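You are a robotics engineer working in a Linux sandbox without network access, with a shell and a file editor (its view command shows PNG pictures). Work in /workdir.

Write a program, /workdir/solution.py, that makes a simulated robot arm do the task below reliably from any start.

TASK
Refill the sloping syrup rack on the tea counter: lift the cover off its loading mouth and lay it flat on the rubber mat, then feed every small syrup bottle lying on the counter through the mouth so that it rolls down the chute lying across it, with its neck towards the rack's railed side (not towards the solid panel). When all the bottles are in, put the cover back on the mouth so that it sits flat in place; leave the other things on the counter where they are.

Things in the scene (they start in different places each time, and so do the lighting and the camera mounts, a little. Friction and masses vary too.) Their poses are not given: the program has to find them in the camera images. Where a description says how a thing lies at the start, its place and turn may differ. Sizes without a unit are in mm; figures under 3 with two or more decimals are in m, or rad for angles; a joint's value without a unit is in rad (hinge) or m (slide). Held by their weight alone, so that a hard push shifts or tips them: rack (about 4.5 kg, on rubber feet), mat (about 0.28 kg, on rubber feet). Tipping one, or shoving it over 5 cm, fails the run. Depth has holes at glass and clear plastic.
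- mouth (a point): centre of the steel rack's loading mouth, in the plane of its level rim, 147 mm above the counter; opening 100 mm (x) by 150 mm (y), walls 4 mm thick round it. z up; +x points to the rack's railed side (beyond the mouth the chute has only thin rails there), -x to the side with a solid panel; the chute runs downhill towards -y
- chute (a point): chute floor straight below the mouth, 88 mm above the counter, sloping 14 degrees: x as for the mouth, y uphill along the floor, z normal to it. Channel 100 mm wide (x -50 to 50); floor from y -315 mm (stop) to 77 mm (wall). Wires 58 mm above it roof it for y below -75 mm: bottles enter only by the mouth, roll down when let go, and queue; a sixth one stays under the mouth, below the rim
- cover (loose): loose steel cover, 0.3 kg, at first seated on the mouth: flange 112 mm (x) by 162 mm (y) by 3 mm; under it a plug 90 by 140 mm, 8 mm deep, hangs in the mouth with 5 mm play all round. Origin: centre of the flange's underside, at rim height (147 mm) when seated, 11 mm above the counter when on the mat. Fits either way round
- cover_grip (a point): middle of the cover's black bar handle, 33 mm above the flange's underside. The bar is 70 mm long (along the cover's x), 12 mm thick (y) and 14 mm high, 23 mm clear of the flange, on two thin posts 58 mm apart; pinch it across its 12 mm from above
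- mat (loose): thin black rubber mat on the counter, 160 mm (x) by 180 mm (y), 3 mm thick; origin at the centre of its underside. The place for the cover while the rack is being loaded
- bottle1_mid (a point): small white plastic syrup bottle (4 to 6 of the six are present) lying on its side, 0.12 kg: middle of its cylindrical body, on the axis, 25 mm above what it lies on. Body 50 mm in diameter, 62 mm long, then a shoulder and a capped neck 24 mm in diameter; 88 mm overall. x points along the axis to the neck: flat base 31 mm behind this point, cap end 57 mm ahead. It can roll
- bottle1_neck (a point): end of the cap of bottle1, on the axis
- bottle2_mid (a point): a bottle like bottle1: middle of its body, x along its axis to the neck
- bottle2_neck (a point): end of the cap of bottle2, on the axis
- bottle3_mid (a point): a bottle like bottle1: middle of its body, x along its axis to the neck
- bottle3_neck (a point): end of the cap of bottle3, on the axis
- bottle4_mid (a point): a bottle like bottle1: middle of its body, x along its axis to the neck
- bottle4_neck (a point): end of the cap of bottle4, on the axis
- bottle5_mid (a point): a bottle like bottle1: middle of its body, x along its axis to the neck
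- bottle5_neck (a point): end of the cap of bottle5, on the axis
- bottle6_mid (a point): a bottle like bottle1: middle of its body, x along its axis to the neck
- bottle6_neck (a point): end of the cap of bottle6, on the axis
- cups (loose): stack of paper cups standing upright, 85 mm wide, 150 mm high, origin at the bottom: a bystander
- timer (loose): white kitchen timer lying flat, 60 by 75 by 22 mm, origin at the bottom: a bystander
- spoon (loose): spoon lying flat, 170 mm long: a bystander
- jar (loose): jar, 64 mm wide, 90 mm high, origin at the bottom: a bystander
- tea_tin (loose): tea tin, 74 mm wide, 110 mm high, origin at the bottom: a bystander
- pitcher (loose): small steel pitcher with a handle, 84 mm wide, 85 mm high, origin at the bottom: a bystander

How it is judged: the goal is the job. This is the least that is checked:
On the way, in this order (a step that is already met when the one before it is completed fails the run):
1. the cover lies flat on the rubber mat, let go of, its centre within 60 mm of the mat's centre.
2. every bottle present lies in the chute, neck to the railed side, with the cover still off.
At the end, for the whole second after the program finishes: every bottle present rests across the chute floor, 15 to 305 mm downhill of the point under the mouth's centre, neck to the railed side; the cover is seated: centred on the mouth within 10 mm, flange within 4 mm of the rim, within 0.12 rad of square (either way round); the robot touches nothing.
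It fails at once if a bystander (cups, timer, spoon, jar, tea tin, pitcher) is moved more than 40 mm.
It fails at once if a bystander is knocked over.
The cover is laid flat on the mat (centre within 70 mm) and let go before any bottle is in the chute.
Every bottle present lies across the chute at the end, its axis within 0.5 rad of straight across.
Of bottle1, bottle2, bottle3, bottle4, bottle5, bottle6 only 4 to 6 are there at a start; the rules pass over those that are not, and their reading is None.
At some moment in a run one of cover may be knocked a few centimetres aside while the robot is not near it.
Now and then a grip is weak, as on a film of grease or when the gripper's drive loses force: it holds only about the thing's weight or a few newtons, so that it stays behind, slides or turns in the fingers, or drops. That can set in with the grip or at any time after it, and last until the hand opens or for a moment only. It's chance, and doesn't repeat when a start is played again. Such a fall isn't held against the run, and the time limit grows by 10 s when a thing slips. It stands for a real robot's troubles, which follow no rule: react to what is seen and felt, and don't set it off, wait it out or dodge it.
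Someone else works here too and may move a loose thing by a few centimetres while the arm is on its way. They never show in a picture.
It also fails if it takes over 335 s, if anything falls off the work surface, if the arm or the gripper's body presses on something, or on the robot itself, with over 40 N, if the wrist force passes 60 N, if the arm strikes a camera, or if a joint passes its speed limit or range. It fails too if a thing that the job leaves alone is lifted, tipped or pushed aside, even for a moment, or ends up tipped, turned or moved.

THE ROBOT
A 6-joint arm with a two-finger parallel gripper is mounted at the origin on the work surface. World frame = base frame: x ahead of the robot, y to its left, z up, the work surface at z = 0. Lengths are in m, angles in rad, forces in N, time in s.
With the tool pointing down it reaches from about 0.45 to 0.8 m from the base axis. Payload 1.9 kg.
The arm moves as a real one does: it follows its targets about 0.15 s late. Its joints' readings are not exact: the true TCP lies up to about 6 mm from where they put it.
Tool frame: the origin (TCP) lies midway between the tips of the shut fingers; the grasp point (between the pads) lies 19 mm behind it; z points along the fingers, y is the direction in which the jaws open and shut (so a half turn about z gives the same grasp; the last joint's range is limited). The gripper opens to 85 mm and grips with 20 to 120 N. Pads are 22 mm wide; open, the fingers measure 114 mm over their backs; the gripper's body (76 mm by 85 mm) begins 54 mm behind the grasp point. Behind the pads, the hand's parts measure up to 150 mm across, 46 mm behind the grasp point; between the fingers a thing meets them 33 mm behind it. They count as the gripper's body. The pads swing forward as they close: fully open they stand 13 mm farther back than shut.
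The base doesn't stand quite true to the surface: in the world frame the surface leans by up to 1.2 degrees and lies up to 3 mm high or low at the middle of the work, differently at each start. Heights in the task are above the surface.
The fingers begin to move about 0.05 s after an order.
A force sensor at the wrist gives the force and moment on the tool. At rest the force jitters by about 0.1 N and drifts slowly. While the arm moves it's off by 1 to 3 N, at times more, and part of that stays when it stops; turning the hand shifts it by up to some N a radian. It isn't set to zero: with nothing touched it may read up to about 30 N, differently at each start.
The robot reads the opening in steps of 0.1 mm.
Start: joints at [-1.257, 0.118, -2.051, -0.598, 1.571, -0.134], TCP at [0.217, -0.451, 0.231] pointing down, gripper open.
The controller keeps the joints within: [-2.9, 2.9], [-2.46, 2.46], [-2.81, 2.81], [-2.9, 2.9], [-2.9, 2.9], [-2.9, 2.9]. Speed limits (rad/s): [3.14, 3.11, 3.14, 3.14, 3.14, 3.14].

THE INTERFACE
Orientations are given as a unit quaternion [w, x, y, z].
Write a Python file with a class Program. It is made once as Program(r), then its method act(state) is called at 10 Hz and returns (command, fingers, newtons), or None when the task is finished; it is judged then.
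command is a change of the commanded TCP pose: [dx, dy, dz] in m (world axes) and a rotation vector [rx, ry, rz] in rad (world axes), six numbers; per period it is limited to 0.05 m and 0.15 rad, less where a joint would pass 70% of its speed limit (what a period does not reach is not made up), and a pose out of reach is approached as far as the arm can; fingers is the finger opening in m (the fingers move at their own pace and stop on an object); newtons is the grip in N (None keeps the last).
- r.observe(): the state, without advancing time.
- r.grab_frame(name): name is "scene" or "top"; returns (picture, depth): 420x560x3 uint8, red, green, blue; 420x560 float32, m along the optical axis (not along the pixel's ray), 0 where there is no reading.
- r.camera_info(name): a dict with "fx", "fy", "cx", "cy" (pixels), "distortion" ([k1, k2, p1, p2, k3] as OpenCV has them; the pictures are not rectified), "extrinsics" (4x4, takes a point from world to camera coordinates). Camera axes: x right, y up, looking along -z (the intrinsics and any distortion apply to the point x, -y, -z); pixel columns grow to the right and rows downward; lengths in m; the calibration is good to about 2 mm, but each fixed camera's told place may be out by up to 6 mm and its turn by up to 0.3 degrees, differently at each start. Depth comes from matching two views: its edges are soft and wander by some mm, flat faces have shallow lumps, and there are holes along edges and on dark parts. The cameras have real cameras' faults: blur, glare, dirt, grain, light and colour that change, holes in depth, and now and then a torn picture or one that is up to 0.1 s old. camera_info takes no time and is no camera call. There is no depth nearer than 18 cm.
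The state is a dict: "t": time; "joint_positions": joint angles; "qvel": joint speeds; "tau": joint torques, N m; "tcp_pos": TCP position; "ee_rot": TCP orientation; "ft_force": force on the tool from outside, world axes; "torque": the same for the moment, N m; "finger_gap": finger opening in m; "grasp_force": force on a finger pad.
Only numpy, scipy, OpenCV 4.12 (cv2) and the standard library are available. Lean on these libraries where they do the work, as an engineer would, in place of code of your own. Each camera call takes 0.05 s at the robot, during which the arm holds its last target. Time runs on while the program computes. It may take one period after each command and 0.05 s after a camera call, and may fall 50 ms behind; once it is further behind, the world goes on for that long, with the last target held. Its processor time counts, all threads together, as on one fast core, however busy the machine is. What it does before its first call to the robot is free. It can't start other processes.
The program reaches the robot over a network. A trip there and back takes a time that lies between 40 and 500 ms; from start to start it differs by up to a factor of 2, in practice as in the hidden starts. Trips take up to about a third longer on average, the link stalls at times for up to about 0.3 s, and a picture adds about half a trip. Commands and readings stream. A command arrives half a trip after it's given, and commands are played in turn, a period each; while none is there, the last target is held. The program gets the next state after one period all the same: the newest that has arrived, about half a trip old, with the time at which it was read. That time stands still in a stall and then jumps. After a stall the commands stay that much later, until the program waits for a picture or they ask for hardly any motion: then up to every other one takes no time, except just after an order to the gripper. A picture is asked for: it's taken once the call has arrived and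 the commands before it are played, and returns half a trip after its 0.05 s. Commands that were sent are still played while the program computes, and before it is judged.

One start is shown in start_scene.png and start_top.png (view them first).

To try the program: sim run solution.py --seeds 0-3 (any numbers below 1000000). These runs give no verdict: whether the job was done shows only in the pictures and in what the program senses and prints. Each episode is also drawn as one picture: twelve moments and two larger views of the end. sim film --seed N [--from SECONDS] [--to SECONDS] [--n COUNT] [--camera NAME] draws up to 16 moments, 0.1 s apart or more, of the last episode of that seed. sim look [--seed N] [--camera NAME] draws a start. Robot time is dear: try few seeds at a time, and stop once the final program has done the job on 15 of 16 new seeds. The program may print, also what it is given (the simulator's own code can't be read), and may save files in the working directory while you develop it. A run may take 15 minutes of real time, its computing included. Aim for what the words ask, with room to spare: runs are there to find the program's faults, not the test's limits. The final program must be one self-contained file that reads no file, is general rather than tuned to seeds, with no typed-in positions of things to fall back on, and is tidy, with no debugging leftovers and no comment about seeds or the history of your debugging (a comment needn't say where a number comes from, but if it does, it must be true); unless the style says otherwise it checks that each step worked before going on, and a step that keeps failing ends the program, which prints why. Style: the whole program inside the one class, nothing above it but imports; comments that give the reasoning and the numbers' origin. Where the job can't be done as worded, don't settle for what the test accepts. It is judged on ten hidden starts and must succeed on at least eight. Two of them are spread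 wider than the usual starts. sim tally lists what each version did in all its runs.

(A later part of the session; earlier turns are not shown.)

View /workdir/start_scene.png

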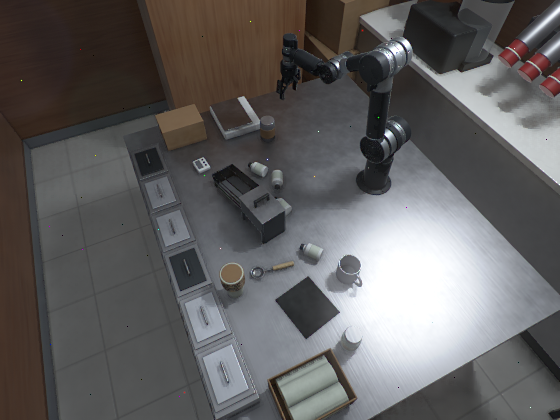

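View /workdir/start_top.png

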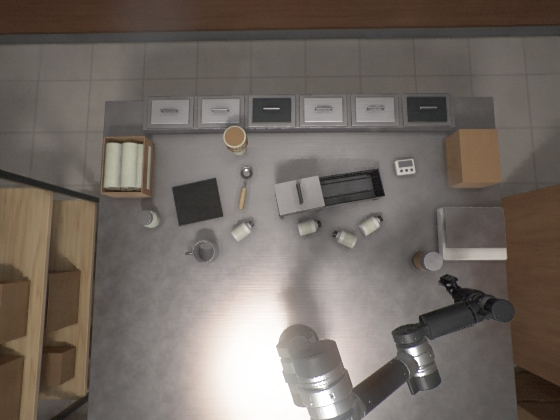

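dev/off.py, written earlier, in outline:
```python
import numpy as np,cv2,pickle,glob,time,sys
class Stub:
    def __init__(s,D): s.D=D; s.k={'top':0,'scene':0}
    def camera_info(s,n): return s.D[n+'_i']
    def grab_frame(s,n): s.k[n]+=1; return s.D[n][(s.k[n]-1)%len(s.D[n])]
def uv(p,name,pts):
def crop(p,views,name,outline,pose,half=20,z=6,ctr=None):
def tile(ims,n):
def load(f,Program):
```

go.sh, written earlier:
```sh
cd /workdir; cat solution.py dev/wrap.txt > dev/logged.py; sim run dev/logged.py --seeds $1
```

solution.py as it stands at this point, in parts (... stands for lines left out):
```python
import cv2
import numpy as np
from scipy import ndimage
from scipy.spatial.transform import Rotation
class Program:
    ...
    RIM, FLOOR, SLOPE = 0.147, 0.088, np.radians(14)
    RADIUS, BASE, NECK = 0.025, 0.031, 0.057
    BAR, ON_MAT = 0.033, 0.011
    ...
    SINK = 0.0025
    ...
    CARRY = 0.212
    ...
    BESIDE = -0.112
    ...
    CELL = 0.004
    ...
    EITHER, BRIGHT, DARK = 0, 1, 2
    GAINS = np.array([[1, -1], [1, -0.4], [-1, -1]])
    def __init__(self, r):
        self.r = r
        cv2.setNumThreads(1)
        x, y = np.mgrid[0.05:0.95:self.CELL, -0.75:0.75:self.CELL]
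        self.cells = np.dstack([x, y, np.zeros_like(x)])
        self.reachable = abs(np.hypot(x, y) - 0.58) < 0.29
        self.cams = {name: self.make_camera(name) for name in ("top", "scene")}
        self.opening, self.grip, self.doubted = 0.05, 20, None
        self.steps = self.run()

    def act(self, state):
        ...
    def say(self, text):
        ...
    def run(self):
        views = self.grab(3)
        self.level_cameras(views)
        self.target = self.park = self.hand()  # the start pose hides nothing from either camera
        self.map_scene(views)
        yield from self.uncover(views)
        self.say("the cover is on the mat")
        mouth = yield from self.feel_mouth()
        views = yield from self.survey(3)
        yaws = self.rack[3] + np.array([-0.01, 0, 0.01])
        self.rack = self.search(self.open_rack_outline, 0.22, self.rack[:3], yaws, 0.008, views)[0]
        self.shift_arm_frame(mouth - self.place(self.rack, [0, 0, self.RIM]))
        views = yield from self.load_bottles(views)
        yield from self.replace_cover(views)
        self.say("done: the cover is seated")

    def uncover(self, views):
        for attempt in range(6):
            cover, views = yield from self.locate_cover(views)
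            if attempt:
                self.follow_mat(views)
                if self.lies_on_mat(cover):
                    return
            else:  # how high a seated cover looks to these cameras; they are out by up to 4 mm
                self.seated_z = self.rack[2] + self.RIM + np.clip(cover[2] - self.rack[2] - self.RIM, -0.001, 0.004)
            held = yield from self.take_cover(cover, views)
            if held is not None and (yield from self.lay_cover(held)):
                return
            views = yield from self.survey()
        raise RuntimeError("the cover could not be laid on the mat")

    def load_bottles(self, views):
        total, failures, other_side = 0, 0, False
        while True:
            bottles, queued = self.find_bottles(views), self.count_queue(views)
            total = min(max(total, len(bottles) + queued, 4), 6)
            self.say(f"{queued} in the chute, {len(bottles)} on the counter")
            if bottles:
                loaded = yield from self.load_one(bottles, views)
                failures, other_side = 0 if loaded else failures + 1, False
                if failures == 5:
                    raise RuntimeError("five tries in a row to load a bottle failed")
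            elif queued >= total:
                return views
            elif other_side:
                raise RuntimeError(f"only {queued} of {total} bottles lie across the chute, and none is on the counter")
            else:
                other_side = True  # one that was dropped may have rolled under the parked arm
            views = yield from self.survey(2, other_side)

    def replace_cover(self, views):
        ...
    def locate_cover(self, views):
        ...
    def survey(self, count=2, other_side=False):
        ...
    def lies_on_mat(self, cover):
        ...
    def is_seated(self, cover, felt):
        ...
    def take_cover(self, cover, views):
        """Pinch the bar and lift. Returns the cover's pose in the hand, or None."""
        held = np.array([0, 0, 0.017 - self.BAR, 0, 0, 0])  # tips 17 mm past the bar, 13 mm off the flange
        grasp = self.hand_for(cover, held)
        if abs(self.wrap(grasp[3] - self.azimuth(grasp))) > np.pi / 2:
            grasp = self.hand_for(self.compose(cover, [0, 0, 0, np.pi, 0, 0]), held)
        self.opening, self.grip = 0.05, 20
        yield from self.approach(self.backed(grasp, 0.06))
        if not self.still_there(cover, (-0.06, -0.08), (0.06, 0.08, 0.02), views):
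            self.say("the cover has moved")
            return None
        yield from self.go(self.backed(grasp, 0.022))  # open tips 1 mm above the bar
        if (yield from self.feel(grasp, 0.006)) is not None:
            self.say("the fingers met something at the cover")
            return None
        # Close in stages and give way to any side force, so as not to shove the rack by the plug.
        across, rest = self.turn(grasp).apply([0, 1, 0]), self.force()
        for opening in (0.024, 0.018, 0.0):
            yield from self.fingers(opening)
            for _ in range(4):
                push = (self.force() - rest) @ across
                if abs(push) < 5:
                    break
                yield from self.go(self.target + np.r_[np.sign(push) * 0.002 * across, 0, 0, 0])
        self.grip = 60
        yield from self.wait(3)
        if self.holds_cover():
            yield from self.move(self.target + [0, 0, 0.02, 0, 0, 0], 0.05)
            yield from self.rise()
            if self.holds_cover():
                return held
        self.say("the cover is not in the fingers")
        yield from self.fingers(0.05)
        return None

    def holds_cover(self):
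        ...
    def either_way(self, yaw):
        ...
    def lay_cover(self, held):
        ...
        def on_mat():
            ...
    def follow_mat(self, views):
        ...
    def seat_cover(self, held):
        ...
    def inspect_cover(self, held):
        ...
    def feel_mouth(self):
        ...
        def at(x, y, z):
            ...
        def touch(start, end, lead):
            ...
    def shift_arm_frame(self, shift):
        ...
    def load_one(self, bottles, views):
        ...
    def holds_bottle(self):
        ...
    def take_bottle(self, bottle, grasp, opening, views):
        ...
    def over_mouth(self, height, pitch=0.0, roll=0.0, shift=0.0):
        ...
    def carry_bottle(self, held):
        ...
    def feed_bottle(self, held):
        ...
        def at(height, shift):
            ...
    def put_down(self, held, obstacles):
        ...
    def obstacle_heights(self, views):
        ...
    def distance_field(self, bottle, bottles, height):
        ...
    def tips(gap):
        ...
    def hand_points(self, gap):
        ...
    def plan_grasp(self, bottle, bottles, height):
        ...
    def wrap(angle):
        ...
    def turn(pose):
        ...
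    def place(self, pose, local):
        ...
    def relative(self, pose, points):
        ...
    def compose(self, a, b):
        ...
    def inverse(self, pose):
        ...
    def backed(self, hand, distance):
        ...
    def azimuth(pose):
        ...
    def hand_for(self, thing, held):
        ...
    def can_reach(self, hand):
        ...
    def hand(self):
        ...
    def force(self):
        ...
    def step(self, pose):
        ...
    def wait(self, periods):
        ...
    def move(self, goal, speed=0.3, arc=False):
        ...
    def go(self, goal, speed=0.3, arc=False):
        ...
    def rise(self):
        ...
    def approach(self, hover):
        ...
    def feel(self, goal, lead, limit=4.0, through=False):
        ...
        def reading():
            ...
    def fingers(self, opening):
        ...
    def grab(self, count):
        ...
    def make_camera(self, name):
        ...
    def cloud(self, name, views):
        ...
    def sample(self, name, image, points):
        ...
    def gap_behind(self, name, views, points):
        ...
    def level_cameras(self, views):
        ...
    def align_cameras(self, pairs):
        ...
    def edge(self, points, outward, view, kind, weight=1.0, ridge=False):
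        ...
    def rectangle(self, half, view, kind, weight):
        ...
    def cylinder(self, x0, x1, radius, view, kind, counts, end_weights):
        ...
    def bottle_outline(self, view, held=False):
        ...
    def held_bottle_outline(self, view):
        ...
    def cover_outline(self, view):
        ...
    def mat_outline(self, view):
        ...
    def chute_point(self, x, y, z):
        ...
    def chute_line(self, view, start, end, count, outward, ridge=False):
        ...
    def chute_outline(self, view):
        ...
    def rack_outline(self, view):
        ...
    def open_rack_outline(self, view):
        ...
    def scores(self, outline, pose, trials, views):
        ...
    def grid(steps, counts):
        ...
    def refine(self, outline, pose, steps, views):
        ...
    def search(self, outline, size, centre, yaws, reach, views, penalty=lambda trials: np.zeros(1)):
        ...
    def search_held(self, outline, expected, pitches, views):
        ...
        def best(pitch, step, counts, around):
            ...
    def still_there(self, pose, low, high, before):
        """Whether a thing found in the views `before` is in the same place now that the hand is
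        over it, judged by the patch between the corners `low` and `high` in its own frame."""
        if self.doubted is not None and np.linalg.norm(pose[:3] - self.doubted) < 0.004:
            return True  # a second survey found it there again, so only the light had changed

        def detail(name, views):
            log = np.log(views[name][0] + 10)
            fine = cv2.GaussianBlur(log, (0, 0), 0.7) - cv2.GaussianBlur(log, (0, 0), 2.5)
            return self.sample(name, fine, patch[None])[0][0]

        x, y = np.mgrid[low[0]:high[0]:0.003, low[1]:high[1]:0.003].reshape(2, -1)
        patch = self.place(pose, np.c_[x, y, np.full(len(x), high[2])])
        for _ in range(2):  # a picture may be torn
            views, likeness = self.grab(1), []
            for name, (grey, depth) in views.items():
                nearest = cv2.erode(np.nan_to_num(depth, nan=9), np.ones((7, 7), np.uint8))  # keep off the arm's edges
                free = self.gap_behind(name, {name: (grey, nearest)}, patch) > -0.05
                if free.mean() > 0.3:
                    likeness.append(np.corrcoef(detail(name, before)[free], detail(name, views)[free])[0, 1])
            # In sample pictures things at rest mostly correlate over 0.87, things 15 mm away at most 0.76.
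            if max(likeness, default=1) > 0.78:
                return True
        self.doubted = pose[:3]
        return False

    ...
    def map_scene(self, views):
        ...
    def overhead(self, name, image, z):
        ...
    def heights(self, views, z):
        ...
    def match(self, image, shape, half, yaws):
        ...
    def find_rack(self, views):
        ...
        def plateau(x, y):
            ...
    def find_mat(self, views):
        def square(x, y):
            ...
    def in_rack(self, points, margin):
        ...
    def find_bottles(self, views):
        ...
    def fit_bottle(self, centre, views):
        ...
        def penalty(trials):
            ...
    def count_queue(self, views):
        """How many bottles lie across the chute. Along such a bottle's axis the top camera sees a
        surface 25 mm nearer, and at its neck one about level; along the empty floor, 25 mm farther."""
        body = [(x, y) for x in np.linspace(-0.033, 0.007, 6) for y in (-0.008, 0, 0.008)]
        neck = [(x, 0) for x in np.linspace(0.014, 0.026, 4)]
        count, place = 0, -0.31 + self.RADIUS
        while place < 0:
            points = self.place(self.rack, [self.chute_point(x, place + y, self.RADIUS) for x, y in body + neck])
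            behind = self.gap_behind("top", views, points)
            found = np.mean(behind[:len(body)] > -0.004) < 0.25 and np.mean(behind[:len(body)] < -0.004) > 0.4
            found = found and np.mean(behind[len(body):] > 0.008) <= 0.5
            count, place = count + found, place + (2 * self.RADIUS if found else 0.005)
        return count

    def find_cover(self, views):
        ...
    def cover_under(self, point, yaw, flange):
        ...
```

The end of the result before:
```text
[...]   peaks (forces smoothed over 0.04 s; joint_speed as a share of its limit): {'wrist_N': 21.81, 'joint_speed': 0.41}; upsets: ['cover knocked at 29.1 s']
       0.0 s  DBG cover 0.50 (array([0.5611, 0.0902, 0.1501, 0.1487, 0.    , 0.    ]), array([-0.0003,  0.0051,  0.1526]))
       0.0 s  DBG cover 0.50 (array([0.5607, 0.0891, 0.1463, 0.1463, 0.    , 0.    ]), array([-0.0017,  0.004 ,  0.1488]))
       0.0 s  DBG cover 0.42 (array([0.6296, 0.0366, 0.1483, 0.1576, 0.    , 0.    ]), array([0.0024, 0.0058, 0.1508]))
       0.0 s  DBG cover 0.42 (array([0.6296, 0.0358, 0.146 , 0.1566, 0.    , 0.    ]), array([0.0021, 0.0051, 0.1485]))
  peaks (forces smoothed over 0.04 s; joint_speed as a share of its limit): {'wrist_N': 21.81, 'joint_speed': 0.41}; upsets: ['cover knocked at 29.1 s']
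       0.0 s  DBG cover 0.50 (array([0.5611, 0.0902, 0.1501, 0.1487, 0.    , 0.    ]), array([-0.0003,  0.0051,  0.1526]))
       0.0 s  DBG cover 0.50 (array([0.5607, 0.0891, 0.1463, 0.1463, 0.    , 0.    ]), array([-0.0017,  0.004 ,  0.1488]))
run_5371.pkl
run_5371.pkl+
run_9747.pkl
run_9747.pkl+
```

```bash
cd /workdir && sim film --seed 201 --from 0 --to 258.7 --n 2 --camera scene; python3 -c "
import cv2,glob
for f in sorted(glob.glob('pics/part_[5-9]*')): print(f,cv2.imread(f).shape)"; sim look --seed 201 --camera scene
```

```text
picture: /workdir/pics/part_8_201.png
pics/part_5_201.png (450, 1200, 3)
pics/part_6_202.png (450, 1200, 3)
pics/part_7_203.png (450, 1200, 3)
pics/part_8_201.png (450, 1200, 3)
picture: /workdir/pics/look_2.png
```

```bash
cd /workdir && python3 -c "
import cv2,numpy as np
a=cv2.imread('pics/part_8_201.png'); 
z=lambda i,k:cv2.resize(i,None,fx=k,fy=k,interpolation=cv2.INTER_CUBIC)
r1=np.hstack([z(a[160:280,x+210:x+330],5) for x in (0,600)])
r2=np.hstack([z(cv2.imread('pics/part_%d_%d.png'%(k,s))[130:330,130:330],2) for k,s in ((5,201),(6,202),(7,203))])
cv2.imwrite('pics/t.png',np.vstack([r1,r2]))"
```

View /workdir/pics/t.png

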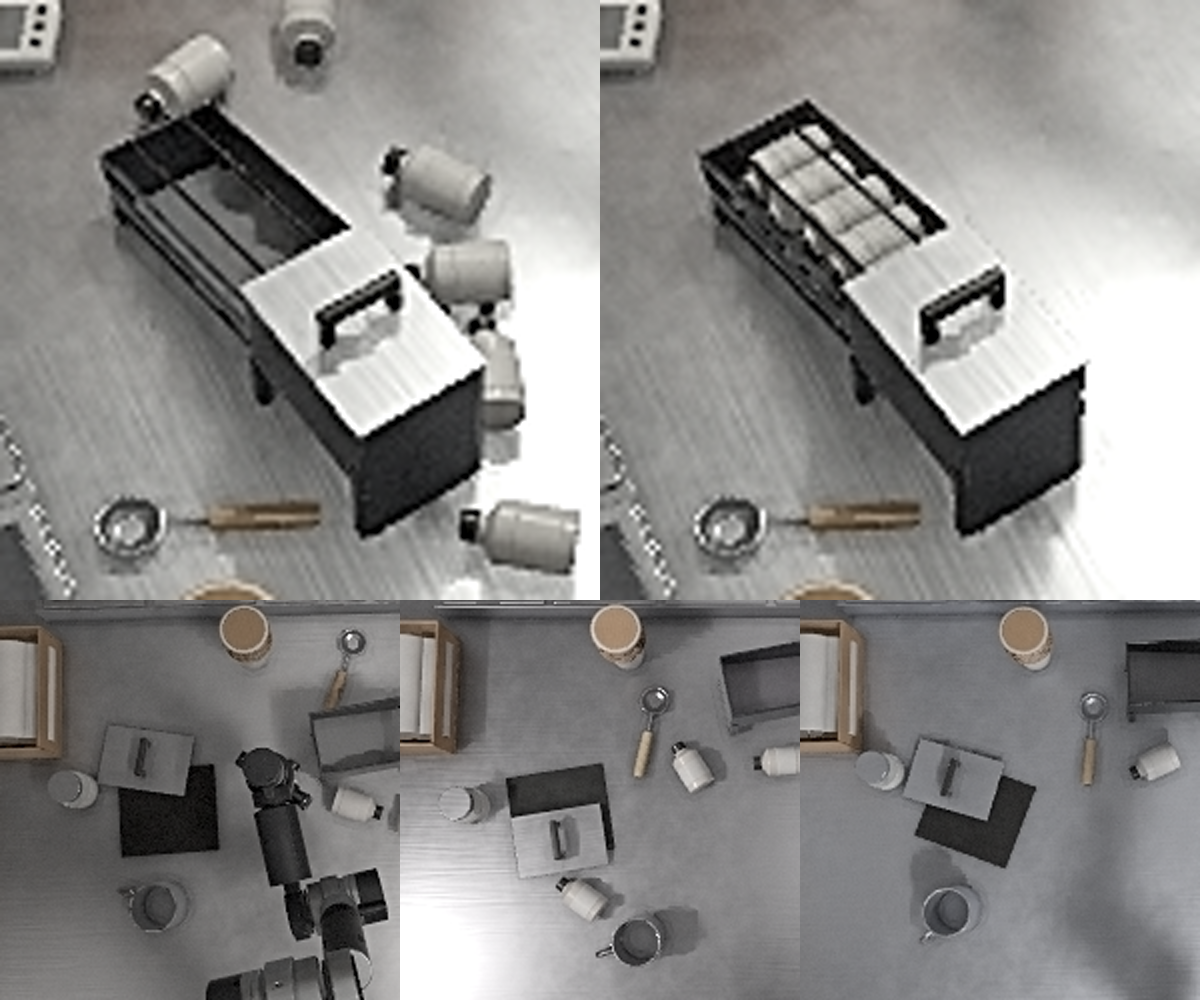

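```bash
cd /workdir && python3 - <<'E'
s=open('solution.py').read()
def rep(a,b,n=1):
    global s
    assert s.count(a)==n,(a,s.count(a))
    s=s.replace(a,b)
a=s.index("    def uncover(self, views):"); b=s.index("    def load_bottles(")
s=s[:a]+'''    def cover_to_mat(self, views):
        """See to it that the cover lies on the mat. True if it had to be moved for that."""
        for attempt in range(6):
            cover, views = yield from self.locate_cover(views)
            if self.seated_z is None:  # how high a seated cover looks to these cameras; they are out by up to 4 mm
                self.seated_z = self.rack[2] + self.RIM + np.clip(cover[2] - self.rack[2] - self.RIM, -0.001, 0.004)
            else:
                self.follow_mat(views)
            if self.lies_on_mat(cover):
                return attempt > 0
            self.say(f"the cover is {1000 * np.linalg.norm(cover[:2] - self.mat[:2]):.0f} mm from the mat's centre")
            held = yield from self.take_cover(cover, views)
            if held is not None and (yield from self.lay_cover(held)):
                self.say("the cover is on the mat")
                return True
            views = yield from self.survey()
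        raise RuntimeError("the cover could not be laid on the mat")

'''+s[b:]
rep('''        yield from self.uncover(views)
        self.say("the cover is on the mat")
''','''        yield from self.cover_to_mat(views)
''')
rep('''        views = yield from self.load_bottles(views)
''','''        if (yield from self.cover_to_mat(views)):  # it may have been knocked off since
            views = yield from self.survey()
        views = yield from self.load_bottles(views)
''')
rep("        self.opening, self.grip, self.doubted = 0.05, 20, None\n","        self.opening, self.grip = 0.05, 20\n        self.seated_z = self.doubted = None\n")
open('solution.py','w').write(s)
E
sim tally | tail -3; sim run solution.py --seeds 204-207 | tee dev/v2.txt; sim tally | tail -2
```

```text
version 11, dev/inj_113.py: 1 runs, on seeds 113; peak wrist force 19 N, highest fall 146 mm, largest shift of a thing to be left alone 0 mm
version 12, solution.py: 4 runs, on seeds 200-203; peak wrist force 26 N, highest fall 2 mm, largest shift of a thing to be left alone 0 mm
The program as it stands hasn't run.
seed 204: ran (248.51 s, 9.49 s of it while the program computed)
  peaks (forces smoothed over 0.04 s; joint_speed as a share of its limit): {'wrist_N': 24.02, 'joint_speed': 0.47}; upsets: ['cover knocked at 49.4 s']
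  printed:
       0.0 s  the cover is 423 mm from the mat's centre
      24.9 s  the cover is on the mat
      49.6 s  the cover is 72 mm from the mat's centre
      74.8 s  the cover is on the mat
      81.5 s  0 in the chute, 5 on the counter
     108.7 s  1 in the chute, 4 on the counter
     137.6 s  2 in the chute, 3 on the counter
     164.7 s  3 in the chute, 2 on the counter
     191.2 s  4 in the chute, 1 on the counter
     218.2 s  5 in the chute, 0 on the counter
     244.4 s  done: the cover is seated
seed 205: ran (260.12 s, 8.47 s of it while the program computed)
  peaks (forces smoothed over 0.04 s; joint_speed as a share of its limit): {'wrist_N': 18.65, 'joint_speed': 0.55}; upsets: ['mat was moved 21 mm at 14.0 s', 'cover knocked at 43.7 s']
  printed:
       0.0 s  the cover is 322 mm from the mat's centre
      21.7 s  the cover is on the mat
      43.9 s  the cover is 81 mm from the mat's centre
      66.4 s  the cover is on the mat
      72.8 s  0 in the chute, 6 on the counter
     100.0 s  1 in the chute, 5 on the counter
     127.4 s  2 in the chute, 4 on the counter
     152.5 s  3 in the chute, 3 on the counter
     179.5 s  4 in the chute, 2 on the counter
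     205.1 s  5 in the chute, 1 on the counter
     233.2 s  6 in the chute, 0 on the counter
     256.6 s  done: the cover is seated
seed 206: ran (268.89 s, 10.62 s of it while the program computed)
  peaks (forces smoothed over 0.04 s; joint_speed as a share of its limit): {'wrist_N': 15.8, 'joint_speed': 0.51}; upsets: ['mat was moved 22 mm at 18.7 s', 'cover knocked at 51.0 s']
  printed:
       0.0 s  the cover is 413 mm from the mat's centre
      25.4 s  the cover is on the mat
      48.3 s  0 in the chute, 6 on the counter
      77.0 s  1 in the chute, 5 on the counter
     106.5 s  2 in the chute, 4 on the counter
     112.2 s  the bottle has moved
     117.1 s  2 in the chute, 4 on the counter
     122.2 s  the bottle has moved
     126.2 s  2 in the chute, 4 on the counter
     153.4 s  3 in the chute, 3 on the counter
     183.0 s  4 in the chute, 2 on the counter
     210.8 s  5 in the chute, 1 on the counter
     237.6 s  6 in the chute, 0 on the counter
     264.9 s  done: the cover is seated
seed 207: ran (213.02 s, 8.14 s of it while the program computed)
  peaks (forces smoothed over 0.04 s; joint_speed as a share of its limit): {'wrist_N': 22.18, 'joint_speed': 0.54}; upsets: ['mat was moved 16 mm at 16.8 s', 'cover knocked at 28.1 s']
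  printed:
       0.0 s  the cover is 457 mm from the mat's centre
      26.3 s  the cover is on the mat
      50.5 s  the cover is 71 mm from the mat's centre
      76.4 s  the cover is on the mat
      83.4 s  0 in the chute, 4 on the counter
     114.8 s  1 in the chute, 3 on the counter
     145.5 s  2 in the chute, 2 on the counter
     173.3 s  4 in the chute, 1 on the counter
     202.8 s  4 in the chute, 0 on the counter
     209.3 s  4 in the chute, 0 on the counter
     209.3 s  stopped: only 4 of 5 bottles lie across the chute, and none is on the counter
seed 204 drawn, picture: /workdir/pics/film_64_204.png
seed 205 drawn, picture: /workdir/pics/film_64_205.png
seed 206 drawn, picture: /workdir/pics/film_64_206.png
seed 207 drawn, picture: /workdir/pics/film_64_207.png
4 run
version 12, solution.py: 4 runs, on seeds 200-203; peak wrist force 26 N, highest fall 2 mm, largest shift of a thing to be left alone 0 mm
version 13, solution.py as it stands: 4 runs, on seeds 204-207; peak wrist force 24 N, highest fall 2 mm, largest shift of a thing to be left alone 34 mm
```

```bash
cd /workdir && for s in 204 205 206 207; do sim film --seed $s --from 0 --to 205 --n 2 --camera top; done; python3 -c "
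import cv2,numpy as np,glob,os
fs=sorted(glob.glob('pics/part_*_20[4-7].png'),key=os.path.getmtime)[-4:]
R=[]
for f in fs:
    a=cv2.imread(f); p,q=a[90:330,90:560],a[90:330,690:1160]
    R.append(np.hstack([p,q,cv2.absdiff(p,q)*3]))
cv2.imwrite('pics/t.png',np.vstack(R))"
```

View /workdir/pics/t.png

```text
picture: /workdir/pics/part_9_204.png
picture: /workdir/pics/part_10_205.png
picture: /workdir/pics/part_11_206.png
picture: /workdir/pics/part_12_207.png
```

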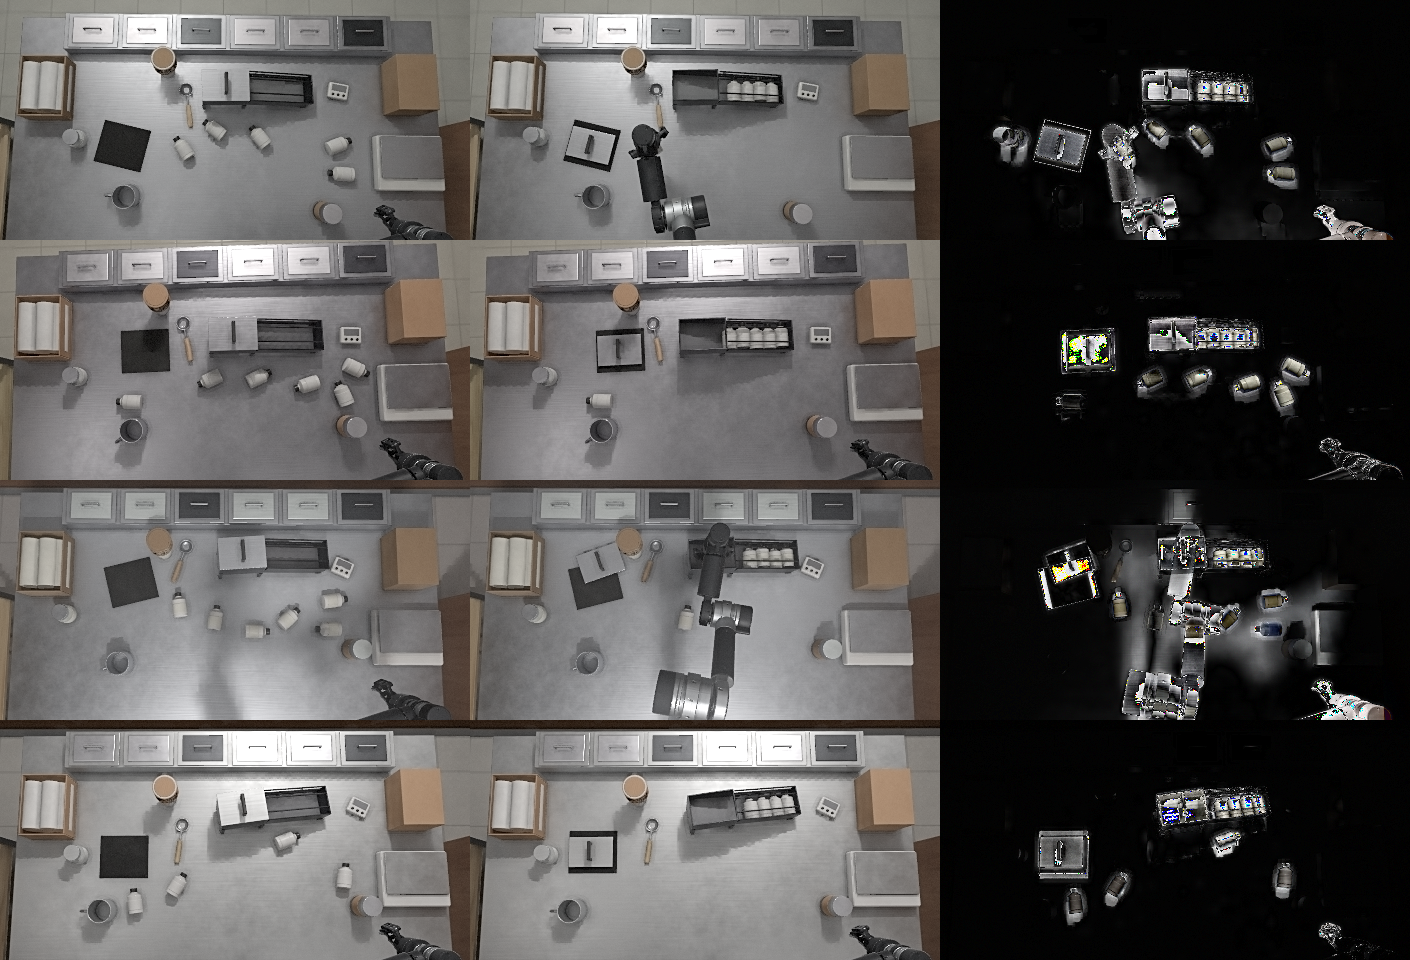

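```bash
cd /workdir && sim film --seed 204 --from 49 --to 50.5 --n 4 --camera top; sim film --seed 204 --from 55 --to 74 --n 4 --camera top;  python3 -c "
import cv2,numpy as np,glob,os
fs=sorted(glob.glob('pics/part_*_204.png'),key=os.path.getmtime)[-2:]
R=[]
for f in fs:
    a=cv2.imread(f); print(a.shape)
    R.append(np.hstack([cv2.resize(a[y+170:y+300,x+130:x+260],None,fx=2.5,fy=2.5,interpolation=cv2.INTER_CUBIC) for y in (0,450) for x in (0,600)]))
cv2.imwrite('pics/t.png',np.vstack(R))"
```

View /workdir/pics/t.png

```text
picture: /workdir/pics/part_13_204.png
picture: /workdir/pics/part_14_204.png
(900, 1200, 3)
(900, 1200, 3)
```

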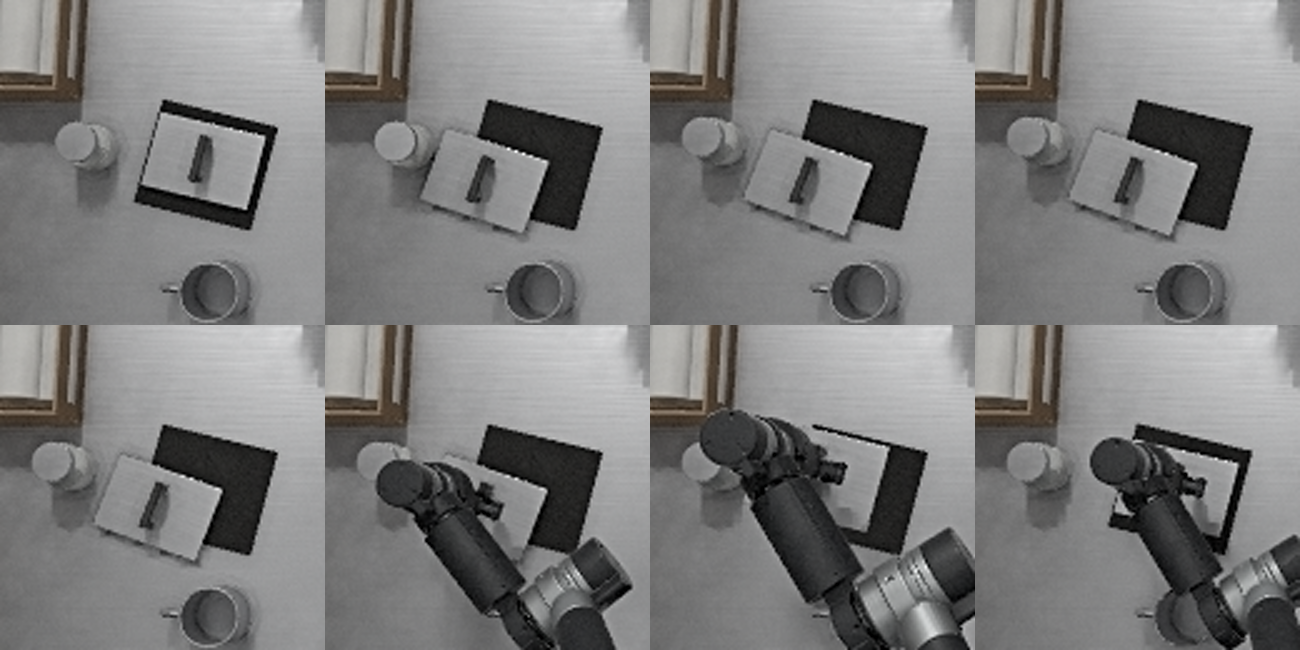

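```bash
cd /workdir && python3 - <<'E'
s=open('solution.py').read()
def rep(a,b,n=1):
    global s
    assert s.count(a)==n,(a,s.count(a))
    s=s.replace(a,b)
rep('''        total, failures, other_side = 0, 0, False
''','''        total, fed, failures, other_side = 4, 0, 0, False
''')
rep("            total = min(max(total, len(bottles) + queued, 4), 6)\n","            total = min(max(total, len(bottles) + fed), 6)  # the task has 4 to 6\n")
rep("                failures, other_side = 0 if loaded else failures + 1, False\n","                fed, failures, other_side = fed + loaded, 0 if loaded else failures + 1, False\n")
open('solution.py','w').write(s)
E
mkdir -p data/old; mv data/run_* data/old/; sh dev/go.sh 206-207 | tee dev/out.txt; du -sh data
```

```text
seed 206: ran (252.08 s, 9.28 s of it while the program computed)
  peaks (forces smoothed over 0.04 s; joint_speed as a share of its limit): {'wrist_N': 16.33, 'joint_speed': 0.51}; upsets: ['mat was moved 22 mm at 19.5 s', 'cover knocked at 51.0 s']
  printed:
       0.0 s  log /workdir/data/run_12027.pkl
       0.0 s  the cover is 412 mm from the mat's centre
      25.7 s  the cover is on the mat
      48.8 s  0 in the chute, 6 on the counter
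      78.3 s  1 in the chute, 5 on the counter
     105.7 s  2 in the chute, 4 on the counter
     134.8 s  3 in the chute, 3 on the counter
     163.5 s  4 in the chute, 2 on the counter
     191.6 s  5 in the chute, 1 on the counter
     220.7 s  6 in the chute, 0 on the counter
     247.9 s  done: the cover is seated
seed 207: ran (217.09 s, 9.15 s of it while the program computed)
  peaks (forces smoothed over 0.04 s; joint_speed as a share of its limit): {'wrist_N': 21.17, 'joint_speed': 0.54}; upsets: ['cover knocked at 7.4 s', 'mat was moved 16 mm at 27.6 s']
  printed:
       0.0 s  log /workdir/data/run_724.pkl
       0.0 s  the cover is 457 mm from the mat's centre
       8.3 s  the cover has moved
      12.7 s  the cover is 462 mm from the mat's centre
      37.3 s  the cover is on the mat
      61.1 s  0 in the chute, 4 on the counter
      91.8 s  1 in the chute, 3 on the counter
     124.3 s  2 in the chute, 2 on the counter
     154.4 s  3 in the chute, 1 on the counter
     183.6 s  4 in the chute, 0 on the counter
     212.4 s  done: the cover is seated
seed 206 drawn, picture: /workdir/pics/film_66_206.png
seed 207 drawn, picture: /workdir/pics/film_66_207.png
2 run
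621M	data
```

```bash
cd /workdir && cat > dev/t14.py <<'E'
from off import *
exec(open('solution.py').read())
body = [(x, y) for x in np.linspace(-0.033, 0.007, 6) for y in (-0.008, 0, 0.008)]
neck = [(x, 0) for x in np.linspace(0.014, 0.026, 4)]
for f in sys.argv[1:]:
    p,G,T,use=load(f,Program); print(f, 'places', np.arange(-285,5,10))
    for i,g in enumerate(G):
        if g[5].get('rack') is None or g[5]['target'] is None or abs(g[5]['target'][1])<.43 or g[5]['target'][0]>.3 or g[1]['t']<40: continue
        V=use(i); row=[];nk=[]
        for place in np.arange(-285,5,10)/1000:
            b=p.gap_behind('top',V,p.place(p.rack,[p.chute_point(x,place+y,p.RADIUS) for x,y in body+neck]))
            row.append(np.nanmedian(b[:18])*1000 if np.isfinite(b[:18]).any() else 99); nk.append(np.isnan(b[:18]).sum())
        print('%5.0f q%d'%(g[1]['t'],p.count_queue(V)),' '.join('%3.0f%s'%(a,'*' if n>9 else ' ') for a,n in zip(row,nk)))
E
python3 dev/t14.py data/run_12027.pkl data/run_724.pkl data/old/run_5371.pkl data/old/run_9747.pkl
```

```text
data/run_12027.pkl places [-285 -275 -265 -255 -245 -235 -225 -215 -205 -195 -185 -175 -165 -155 -145 -135 -125 -115 -105  -95  -85  -75  -65  -55  -45  -35  -25  -15   -5]
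   49 q0  31   32   32   32   32   31   33   33   31   31   28   27   25   24   23   24   26   29   27   23    1    9   24   28   27   27   27   29   30 
   78 q1 -14   -8   -4    8   18   25   28   29   31   32   30   26   22   17   16   16   22   25   25   18    8   21   26   29   29   27   29   29   29 
  106 q2 -17  -14  -14  -19  -20  -19  -15   -3   18   25   27   26   24   24   23   23   25   24   24   18   11   19   24   28   28   27   27   28   29 
  135 q3 -15  -12  -13  -19  -21  -20  -15  -15  -19  -20  -18  -11    2   16   21   22   26   28   26   18    8   25   27   27   26   25   28   29   30 
  164 q4 -15  -13  -14  -17  -20  -19  -14  -12  -17  -18  -18  -18  -21  -27  -27  -22  -14    4   20   13   12   18   22   28   28   26   27   27   28 
  192 q5 -17  -13  -14  -17  -19  -19  -16  -16  -19  -21  -20  -18  -21  -26  -26  -22  -16  -18  -24  -30  -26   -6   11   18   27   27   28   28   29 
  221 q6 -16  -13  -13  -18  -20  -19  -15  -15  -21  -21  -19  -18  -22  -25  -25  -19  -17  -18  -22  -27  -27  -22  -22  -24  -24  -19  -10   10   26 
  248 q6 -16  -12  -12  -16  -19  -20  -15  -15  -18  -19  -17  -16  -19  -25  -24  -19  -15  -17  -24  -31  -51  -54  -50  -48  -46  -44  -43  -43  -45 
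data/run_724.pkl places [-285 -275 -265 -255 -245 -235 -225 -215 -205 -195 -185 -175 -165 -155 -145 -135 -125 -115 -105  -95  -85  -75  -65  -55  -45  -35  -25  -15   -5]
   61 q0  27   29   29   26   25   25   25   27   27   25   27   26   25   25   25   25   24   24   24   15   -9   -6   21   28   28   27   26   26   27 
   92 q1 -14   -5   10   15   25   26   27   29   29   28   27   27   29   28   26   25   24   25   23   11   -7   -1   22   26   26   24   22   23   27 
  124 q2 -18  -18  -20  -23  -23  -18  -12   -0   17   23   27   30   30   27   27   26   26   26   24   15   -5   -1   24   27   26   24   24   26   27 
  154 q3 -18  -16  -19  -23  -21  -18  -17  -19  -24  -23  -18  -10    4   18   24   26   25   24   21    7   -2   13   22   26   25   23   24   27   29 
  184 q4 -16  -15  -19  -23  -23  -19  -16  -19  -21  -23  -20  -19  -24  -27  -27  -23  -16   -3    8   12   -5*   3   27   28   28   25   23   26   28 
  212 q6 -18  -16  -20  -24  -21  -18  -16  -19  -23  -22  -19  -18  -22  -25  -25  -22  -13   -1   10   -5  -40  -55  -55  -53  -50  -50  -50  -53  -57 
data/old/run_5371.pkl places [-285 -275 -265 -255 -245 -235 -225 -215 -205 -195 -185 -175 -165 -155 -145 -135 -125 -115 -105  -95  -85  -75  -65  -55  -45  -35  -25  -15   -5]
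   49 q0  27   29   29   28   28   28   25   24   24   26   25   25   25   22   19   21   24   25   25   24   21   10   22   28   31   31   30   29   29 
   71 q0  30   31   31   31   30   28   28   29   29   30   27   27   25   23   20   23   25   26   27   23   17   15   23   28   30   31   30   30   27 
   80 q0  29   30   28   25   25   25   26   27   27   27   27   25   24   21   19   21   22   21   21   20    7    1   23   27   28   30   30   30   28 
  108 q0  19   19   19   22   25   25   26   26   26   26   26   24   23   22   21   20   22   23   26   21    9   11   27   29   30   30   30   29   27 
  136 q1  11   15   15   17   13   -2  -18  -22  -21  -16   -1   16   22   22   21   23   22   22   24   20   15   14   25   27   28   29   29   29   29 
  167 q1  10   14   20   19   12   -1  -18  -22  -21  -17   -6    3   -7  -19  -23  -23  -22  -21  -13   -4   -1   14   24   28   29   29   29   29   28 
  197 q2   6   15   16   16   19    9  -20  -22  -22  -17   -7   -2   -5  -15  -21  -21  -19  -20  -18  -20  -27  -28  -22  -15    3   24   28   28   27 
  203 q2   8   15   20   17   13   -6  -22  -23  -22  -18  -10   -0   -3  -18  -20  -24  -25  -23  -17  -18  -20  -24  -20  -13    1   21   27   29   28 
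data/old/run_9747.pkl places [-285 -275 -265 -255 -245 -235 -225 -215 -205 -195 -185 -175 -165 -155 -145 -135 -125 -115 -105  -95  -85  -75  -65  -55  -45  -35  -25  -15   -5]
   52 q0  31   30   30   32   31   30   30   30   32   35   30   29   28   29   30   32   31   28   28   27   14   13   23   28   28   26   24   23   24 
   75 q0  30   30   30   30   30   29   30   31   31   29   27   27   27   27   28   29   25   25   21   25   12   15   22   27   28   25   24   23   24 
  106 q1 -15  -18  -18  -15   -5   17   29   31   33   33   29   27   28   28   29   28   28   24   21   26   18   15   24   28   28   26   25   24   23 
  134 q2 -17  -14  -15  -20  -20  -18  -12    4   21   31   31   28   28   29   29   27   27   28   29   27   22*  19*  27   29   29   28   25   24   24 
  164 q3 -19  -18  -18  -21  -22  -20  -17  -16  -18  -21  -20  -15   -2   15   28   30   30   28   26   27   17   16   24   29   28   26   24   23   23 
  170 q3 -19  -15  -17  -21  -22  -21  -16  -15  -20  -22  -18  -10    2   18   24   25   26   29   30   30   18   19   27   29   27   26   24   22   22
```

```bash
cd /workdir && cat > dev/t15.py <<'E'
from off import *
exec(open('solution.py').read())
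import itertools
def cq(self,views,ys,start):
    body = [(x, y) for x in np.linspace(-0.033, 0.007, 6) for y in ys]
    neck = [(x, 0) for x in np.linspace(0.014, 0.026, 4)]
    count, place = 0, start + self.RADIUS
    while place < 0:
        points = self.place(self.rack, [self.chute_point(x, place + y, self.RADIUS) for x, y in body + neck])
        behind = self.gap_behind("top", views, points)
        found = np.mean(behind[:len(body)] > -0.004) < 0.25 and np.mean(behind[:len(body)] < -0.004) > 0.4
        found = found and np.mean(behind[len(body):] > 0.008) <= 0.5
        count, place = count + found, place + (2 * self.RADIUS if found else 0.005)
    return count
var=[((-.008,0,.008),-.31),((-.008,0,.008),-.315),((-.016,-.008,0,.008),-.315),((-.014,0,.014),-.315),((-.018,-.006,.006),-.315)]
for f in sys.argv[1:]:
    p,G,T,use=load(f,Program); print(f)
    for i,g in enumerate(G):
        if g[5].get('rack') is None or g[5]['target'] is None or abs(g[5]['target'][1])<.43 or g[5]['target'][0]>.3 or g[1]['t']<40: continue
        V=use(i); q=p.count_queue(V); r=p.rack.copy(); out=[]
        for v in var:
            c=[]
            for d in itertools.product((-.004,0,.004),(-.007,0,.007),(-.005,0,.005)):
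                p.rack=r+np.r_[d,0,0,0]; c.append(cq(p,V,*v)-q)
            c=np.array(c); out.append('-%2d +%2d'%((c<0).sum(),(c>0).sum()))
        print('%5.0f q%d'%(g[1]['t'],q),' | '.join(out))
E
python3 dev/t15.py data/run_12027.pkl data/run_724.pkl data/old/run_5371.pkl data/old/run_9747.pkl
```

```text
data/run_12027.pkl
   49 q0 - 0 + 0 | - 0 + 0 | - 0 + 0 | - 0 + 0 | - 0 + 0
   78 q1 - 1 + 0 | - 0 + 0 | - 0 + 0 | - 1 + 0 | - 0 + 0
  106 q2 - 0 + 0 | - 0 + 0 | - 0 + 0 | - 0 + 0 | - 0 + 0
  135 q3 - 0 + 0 | - 0 + 0 | - 0 + 0 | - 1 + 0 | - 0 + 0
  164 q4 - 0 + 0 | - 0 + 0 | - 0 + 0 | - 0 + 0 | - 0 + 0
  192 q5 - 7 + 0 | - 0 + 0 | - 0 + 0 | - 8 + 0 | - 0 + 0
  221 q6 - 5 + 0 | - 0 + 0 | - 0 + 0 | - 6 + 0 | - 0 + 0
  248 q6 - 0 + 0 | - 0 + 0 | - 0 + 0 | - 0 + 0 | - 0 + 0
data/run_724.pkl
   61 q0 - 0 + 9 | - 0 + 9 | - 0 + 0 | - 0 + 0 | - 0 + 0
   92 q1 - 5 + 4 | - 1 + 4 | - 0 + 0 | - 5 + 0 | - 0 + 0
  124 q2 - 0 +10 | - 0 +10 | - 0 + 1 | - 0 + 0 | - 0 + 1
  154 q3 - 2 + 2 | - 0 + 2 | - 0 + 0 | - 2 + 0 | - 0 + 0
  184 q4 - 0 + 4 | - 0 + 8 | - 0 + 1 | - 0 + 0 | - 0 + 0
  212 q6 - 0 + 0 | - 0 + 0 | - 0 + 0 | - 2 + 0 | - 0 + 0
data/old/run_5371.pkl
   49 q0 - 0 + 0 | - 0 + 0 | - 0 + 0 | - 0 + 0 | - 0 + 0
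   71 q0 - 0 + 0 | - 0 + 0 | - 0 + 0 | - 0 + 0 | - 0 + 0
   80 q0 - 0 + 0 | - 0 + 0 | - 0 + 0 | - 0 + 0 | - 0 + 0
  108 q0 - 0 + 0 | - 0 + 0 | - 0 + 0 | - 0 + 0 | - 0 + 0
  136 q1 - 0 + 0 | - 0 + 0 | - 0 + 0 | - 0 + 0 | - 0 + 0
  167 q1 - 0 + 5 | - 0 + 5 | - 0 + 7 | - 0 + 4 | - 0 + 8
  197 q2 - 0 + 8 | - 0 + 8 | - 0 + 7 | - 0 + 9 | - 0 + 7
  203 q2 - 0 + 5 | - 0 + 5 | - 0 + 5 | - 0 + 5 | - 0 + 7
data/old/run_9747.pkl
   52 q0 - 0 + 0 | - 0 + 0 | - 0 + 0 | - 0 + 0 | - 0 + 0
   75 q0 - 0 + 0 | - 0 + 0 | - 0 + 0 | - 0 + 0 | - 0 + 0
  106 q1 - 0 + 0 | - 0 + 0 | - 0 + 0 | - 1 + 0 | - 0 + 0
  134 q2 - 0 + 0 | - 0 + 0 | - 0 + 0 | - 0 + 0 | - 0 + 0
  164 q3 - 0 + 0 | - 0 + 0 | - 0 + 0 | - 0 + 0 | - 0 + 0
  170 q3 - 0 + 0 | - 0 + 0 | - 0 + 0 | - 2 + 0 | - 0 + 0
```

```bash
cd /workdir && python3 - <<'E'
s=open('solution.py').read()
def rep(a,b,n=1):
    global s
    assert s.count(a)==n,(a,s.count(a))
    s=s.replace(a,b)
rep('''        body = [(x, y) for x in np.linspace(-0.033, 0.007, 6) for y in (-0.008, 0, 0.008)]
''','''        # The patch is wider than the mouth's wall looks in depth, or that would count as a bottle.
        body = [(x, y) for x in np.linspace(-0.033, 0.007, 6) for y in (-0.016, -0.008, 0, 0.008)]
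''')
rep("count, place = 0, -0.31 + self.RADIUS","count, place = 0, -0.315 + self.RADIUS")
rep("        self.seated_z = self.doubted = None\n","        self.seated_z, self.doubted = None, []\n")
rep("        if self.doubted is not None and np.linalg.norm(pose[:3] - self.doubted) < 0.004:\n","        if any(np.linalg.norm(pose[:3] - place) < 0.006 for place in self.doubted):\n")
rep("        self.doubted = pose[:3]\n","        self.doubted.append(pose[:3])\n")
rep('''        if (yield from self.cover_to_mat(views)):  # it may have been knocked off since
''','''        # A cover that has been knocked off the mat is put back if there is time: that takes about 32 s,
        # six bottles 180 s and the cover's return 30 s, of the 335 s allowed.
        if self.state["t"] < 70 and (yield from self.cover_to_mat(views)):
''')
open('solution.py','w').write(s)
E
rm -f data/old/*; sim run solution.py --seeds 300-303 | tee dev/v3.txt; sim tally | tail -1
```

```text
seed 300: ran (246.45 s, 9.36 s of it while the program computed)
  peaks (forces smoothed over 0.04 s; joint_speed as a share of its limit): {'wrist_N': 26.91, 'joint_speed': 0.52}; upsets: ['mat was moved 15 mm at 31.9 s']
  printed:
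       0.0 s  the cover is 424 mm from the mat's centre
      14.9 s  the cover is not in the fingers
      17.8 s  the cover is 431 mm from the mat's centre
      40.3 s  the cover is on the mat
      65.3 s  0 in the chute, 5 on the counter
      98.4 s  1 in the chute, 4 on the counter
     128.5 s  2 in the chute, 3 on the counter
     156.4 s  3 in the chute, 2 on the counter
     184.0 s  4 in the chute, 1 on the counter
     214.6 s  5 in the chute, 0 on the counter
     242.1 s  done: the cover is seated
seed 301: ran (222.88 s, 9.11 s of it while the program computed)
  peaks (forces smoothed over 0.04 s; joint_speed as a share of its limit): {'wrist_N': 15.69, 'joint_speed': 0.58}; upsets: ['mat was moved 23 mm at 15.4 s']
  printed:
       0.0 s  the cover is 346 mm from the mat's centre
      23.9 s  the cover is on the mat
      48.3 s  0 in the chute, 5 on the counter
      78.0 s  1 in the chute, 4 on the counter
     106.6 s  2 in the chute, 3 on the counter
     137.6 s  3 in the chute, 2 on the counter
     165.0 s  4 in the chute, 1 on the counter
     192.1 s  5 in the chute, 0 on the counter
     218.8 s  done: the cover is seated
seed 302: ran (279.54 s, 10.6 s of it while the program computed)
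  peaks (forces smoothed over 0.04 s; joint_speed as a share of its limit): {'wrist_N': 16.5, 'joint_speed': 0.61}; upsets: ['mat was moved 35 mm at 16.6 s']
  printed:
       0.0 s  the cover is 346 mm from the mat's centre
      25.5 s  the cover is on the mat
      51.0 s  0 in the chute, 6 on the counter
      58.8 s  the bottle has moved
      64.0 s  0 in the chute, 6 on the counter
      92.9 s  1 in the chute, 5 on the counter
     125.0 s  2 in the chute, 4 on the counter
     153.4 s  3 in the chute, 3 on the counter
     183.5 s  4 in the chute, 2 on the counter
     215.0 s  5 in the chute, 1 on the counter
     247.5 s  6 in the chute, 0 on the counter
     275.1 s  done: the cover is seated
seed 303: ran (236.42 s, 8.89 s of it while the program computed)
  peaks (forces smoothed over 0.04 s; joint_speed as a share of its limit): {'wrist_N': 22.03, 'joint_speed': 0.4}; upsets: ['cover knocked at 53.9 s']
  printed:
       0.0 s  the cover is 408 mm from the mat's centre
      26.8 s  the cover is on the mat
      50.0 s  0 in the chute, 6 on the counter
      76.1 s  1 in the chute, 5 on the counter
     102.3 s  2 in the chute, 4 on the counter
     127.4 s  3 in the chute, 3 on the counter
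     152.6 s  4 in the chute, 2 on the counter
     178.2 s  5 in the chute, 1 on the counter
     207.5 s  6 in the chute, 0 on the counter
     232.6 s  done: the cover is seated
seed 300 drawn, picture: /workdir/pics/film_70_300.png
seed 301 drawn, picture: /workdir/pics/film_70_301.png
seed 302 drawn, picture: /workdir/pics/film_70_302.png
seed 303 drawn, picture: /workdir/pics/film_70_303.png
4 run
version 15, solution.py as it stands: 4 runs, on seeds 300-303; peak wrist force 27 N, highest fall 2 mm, largest shift of a thing to be left alone 0 mm
```

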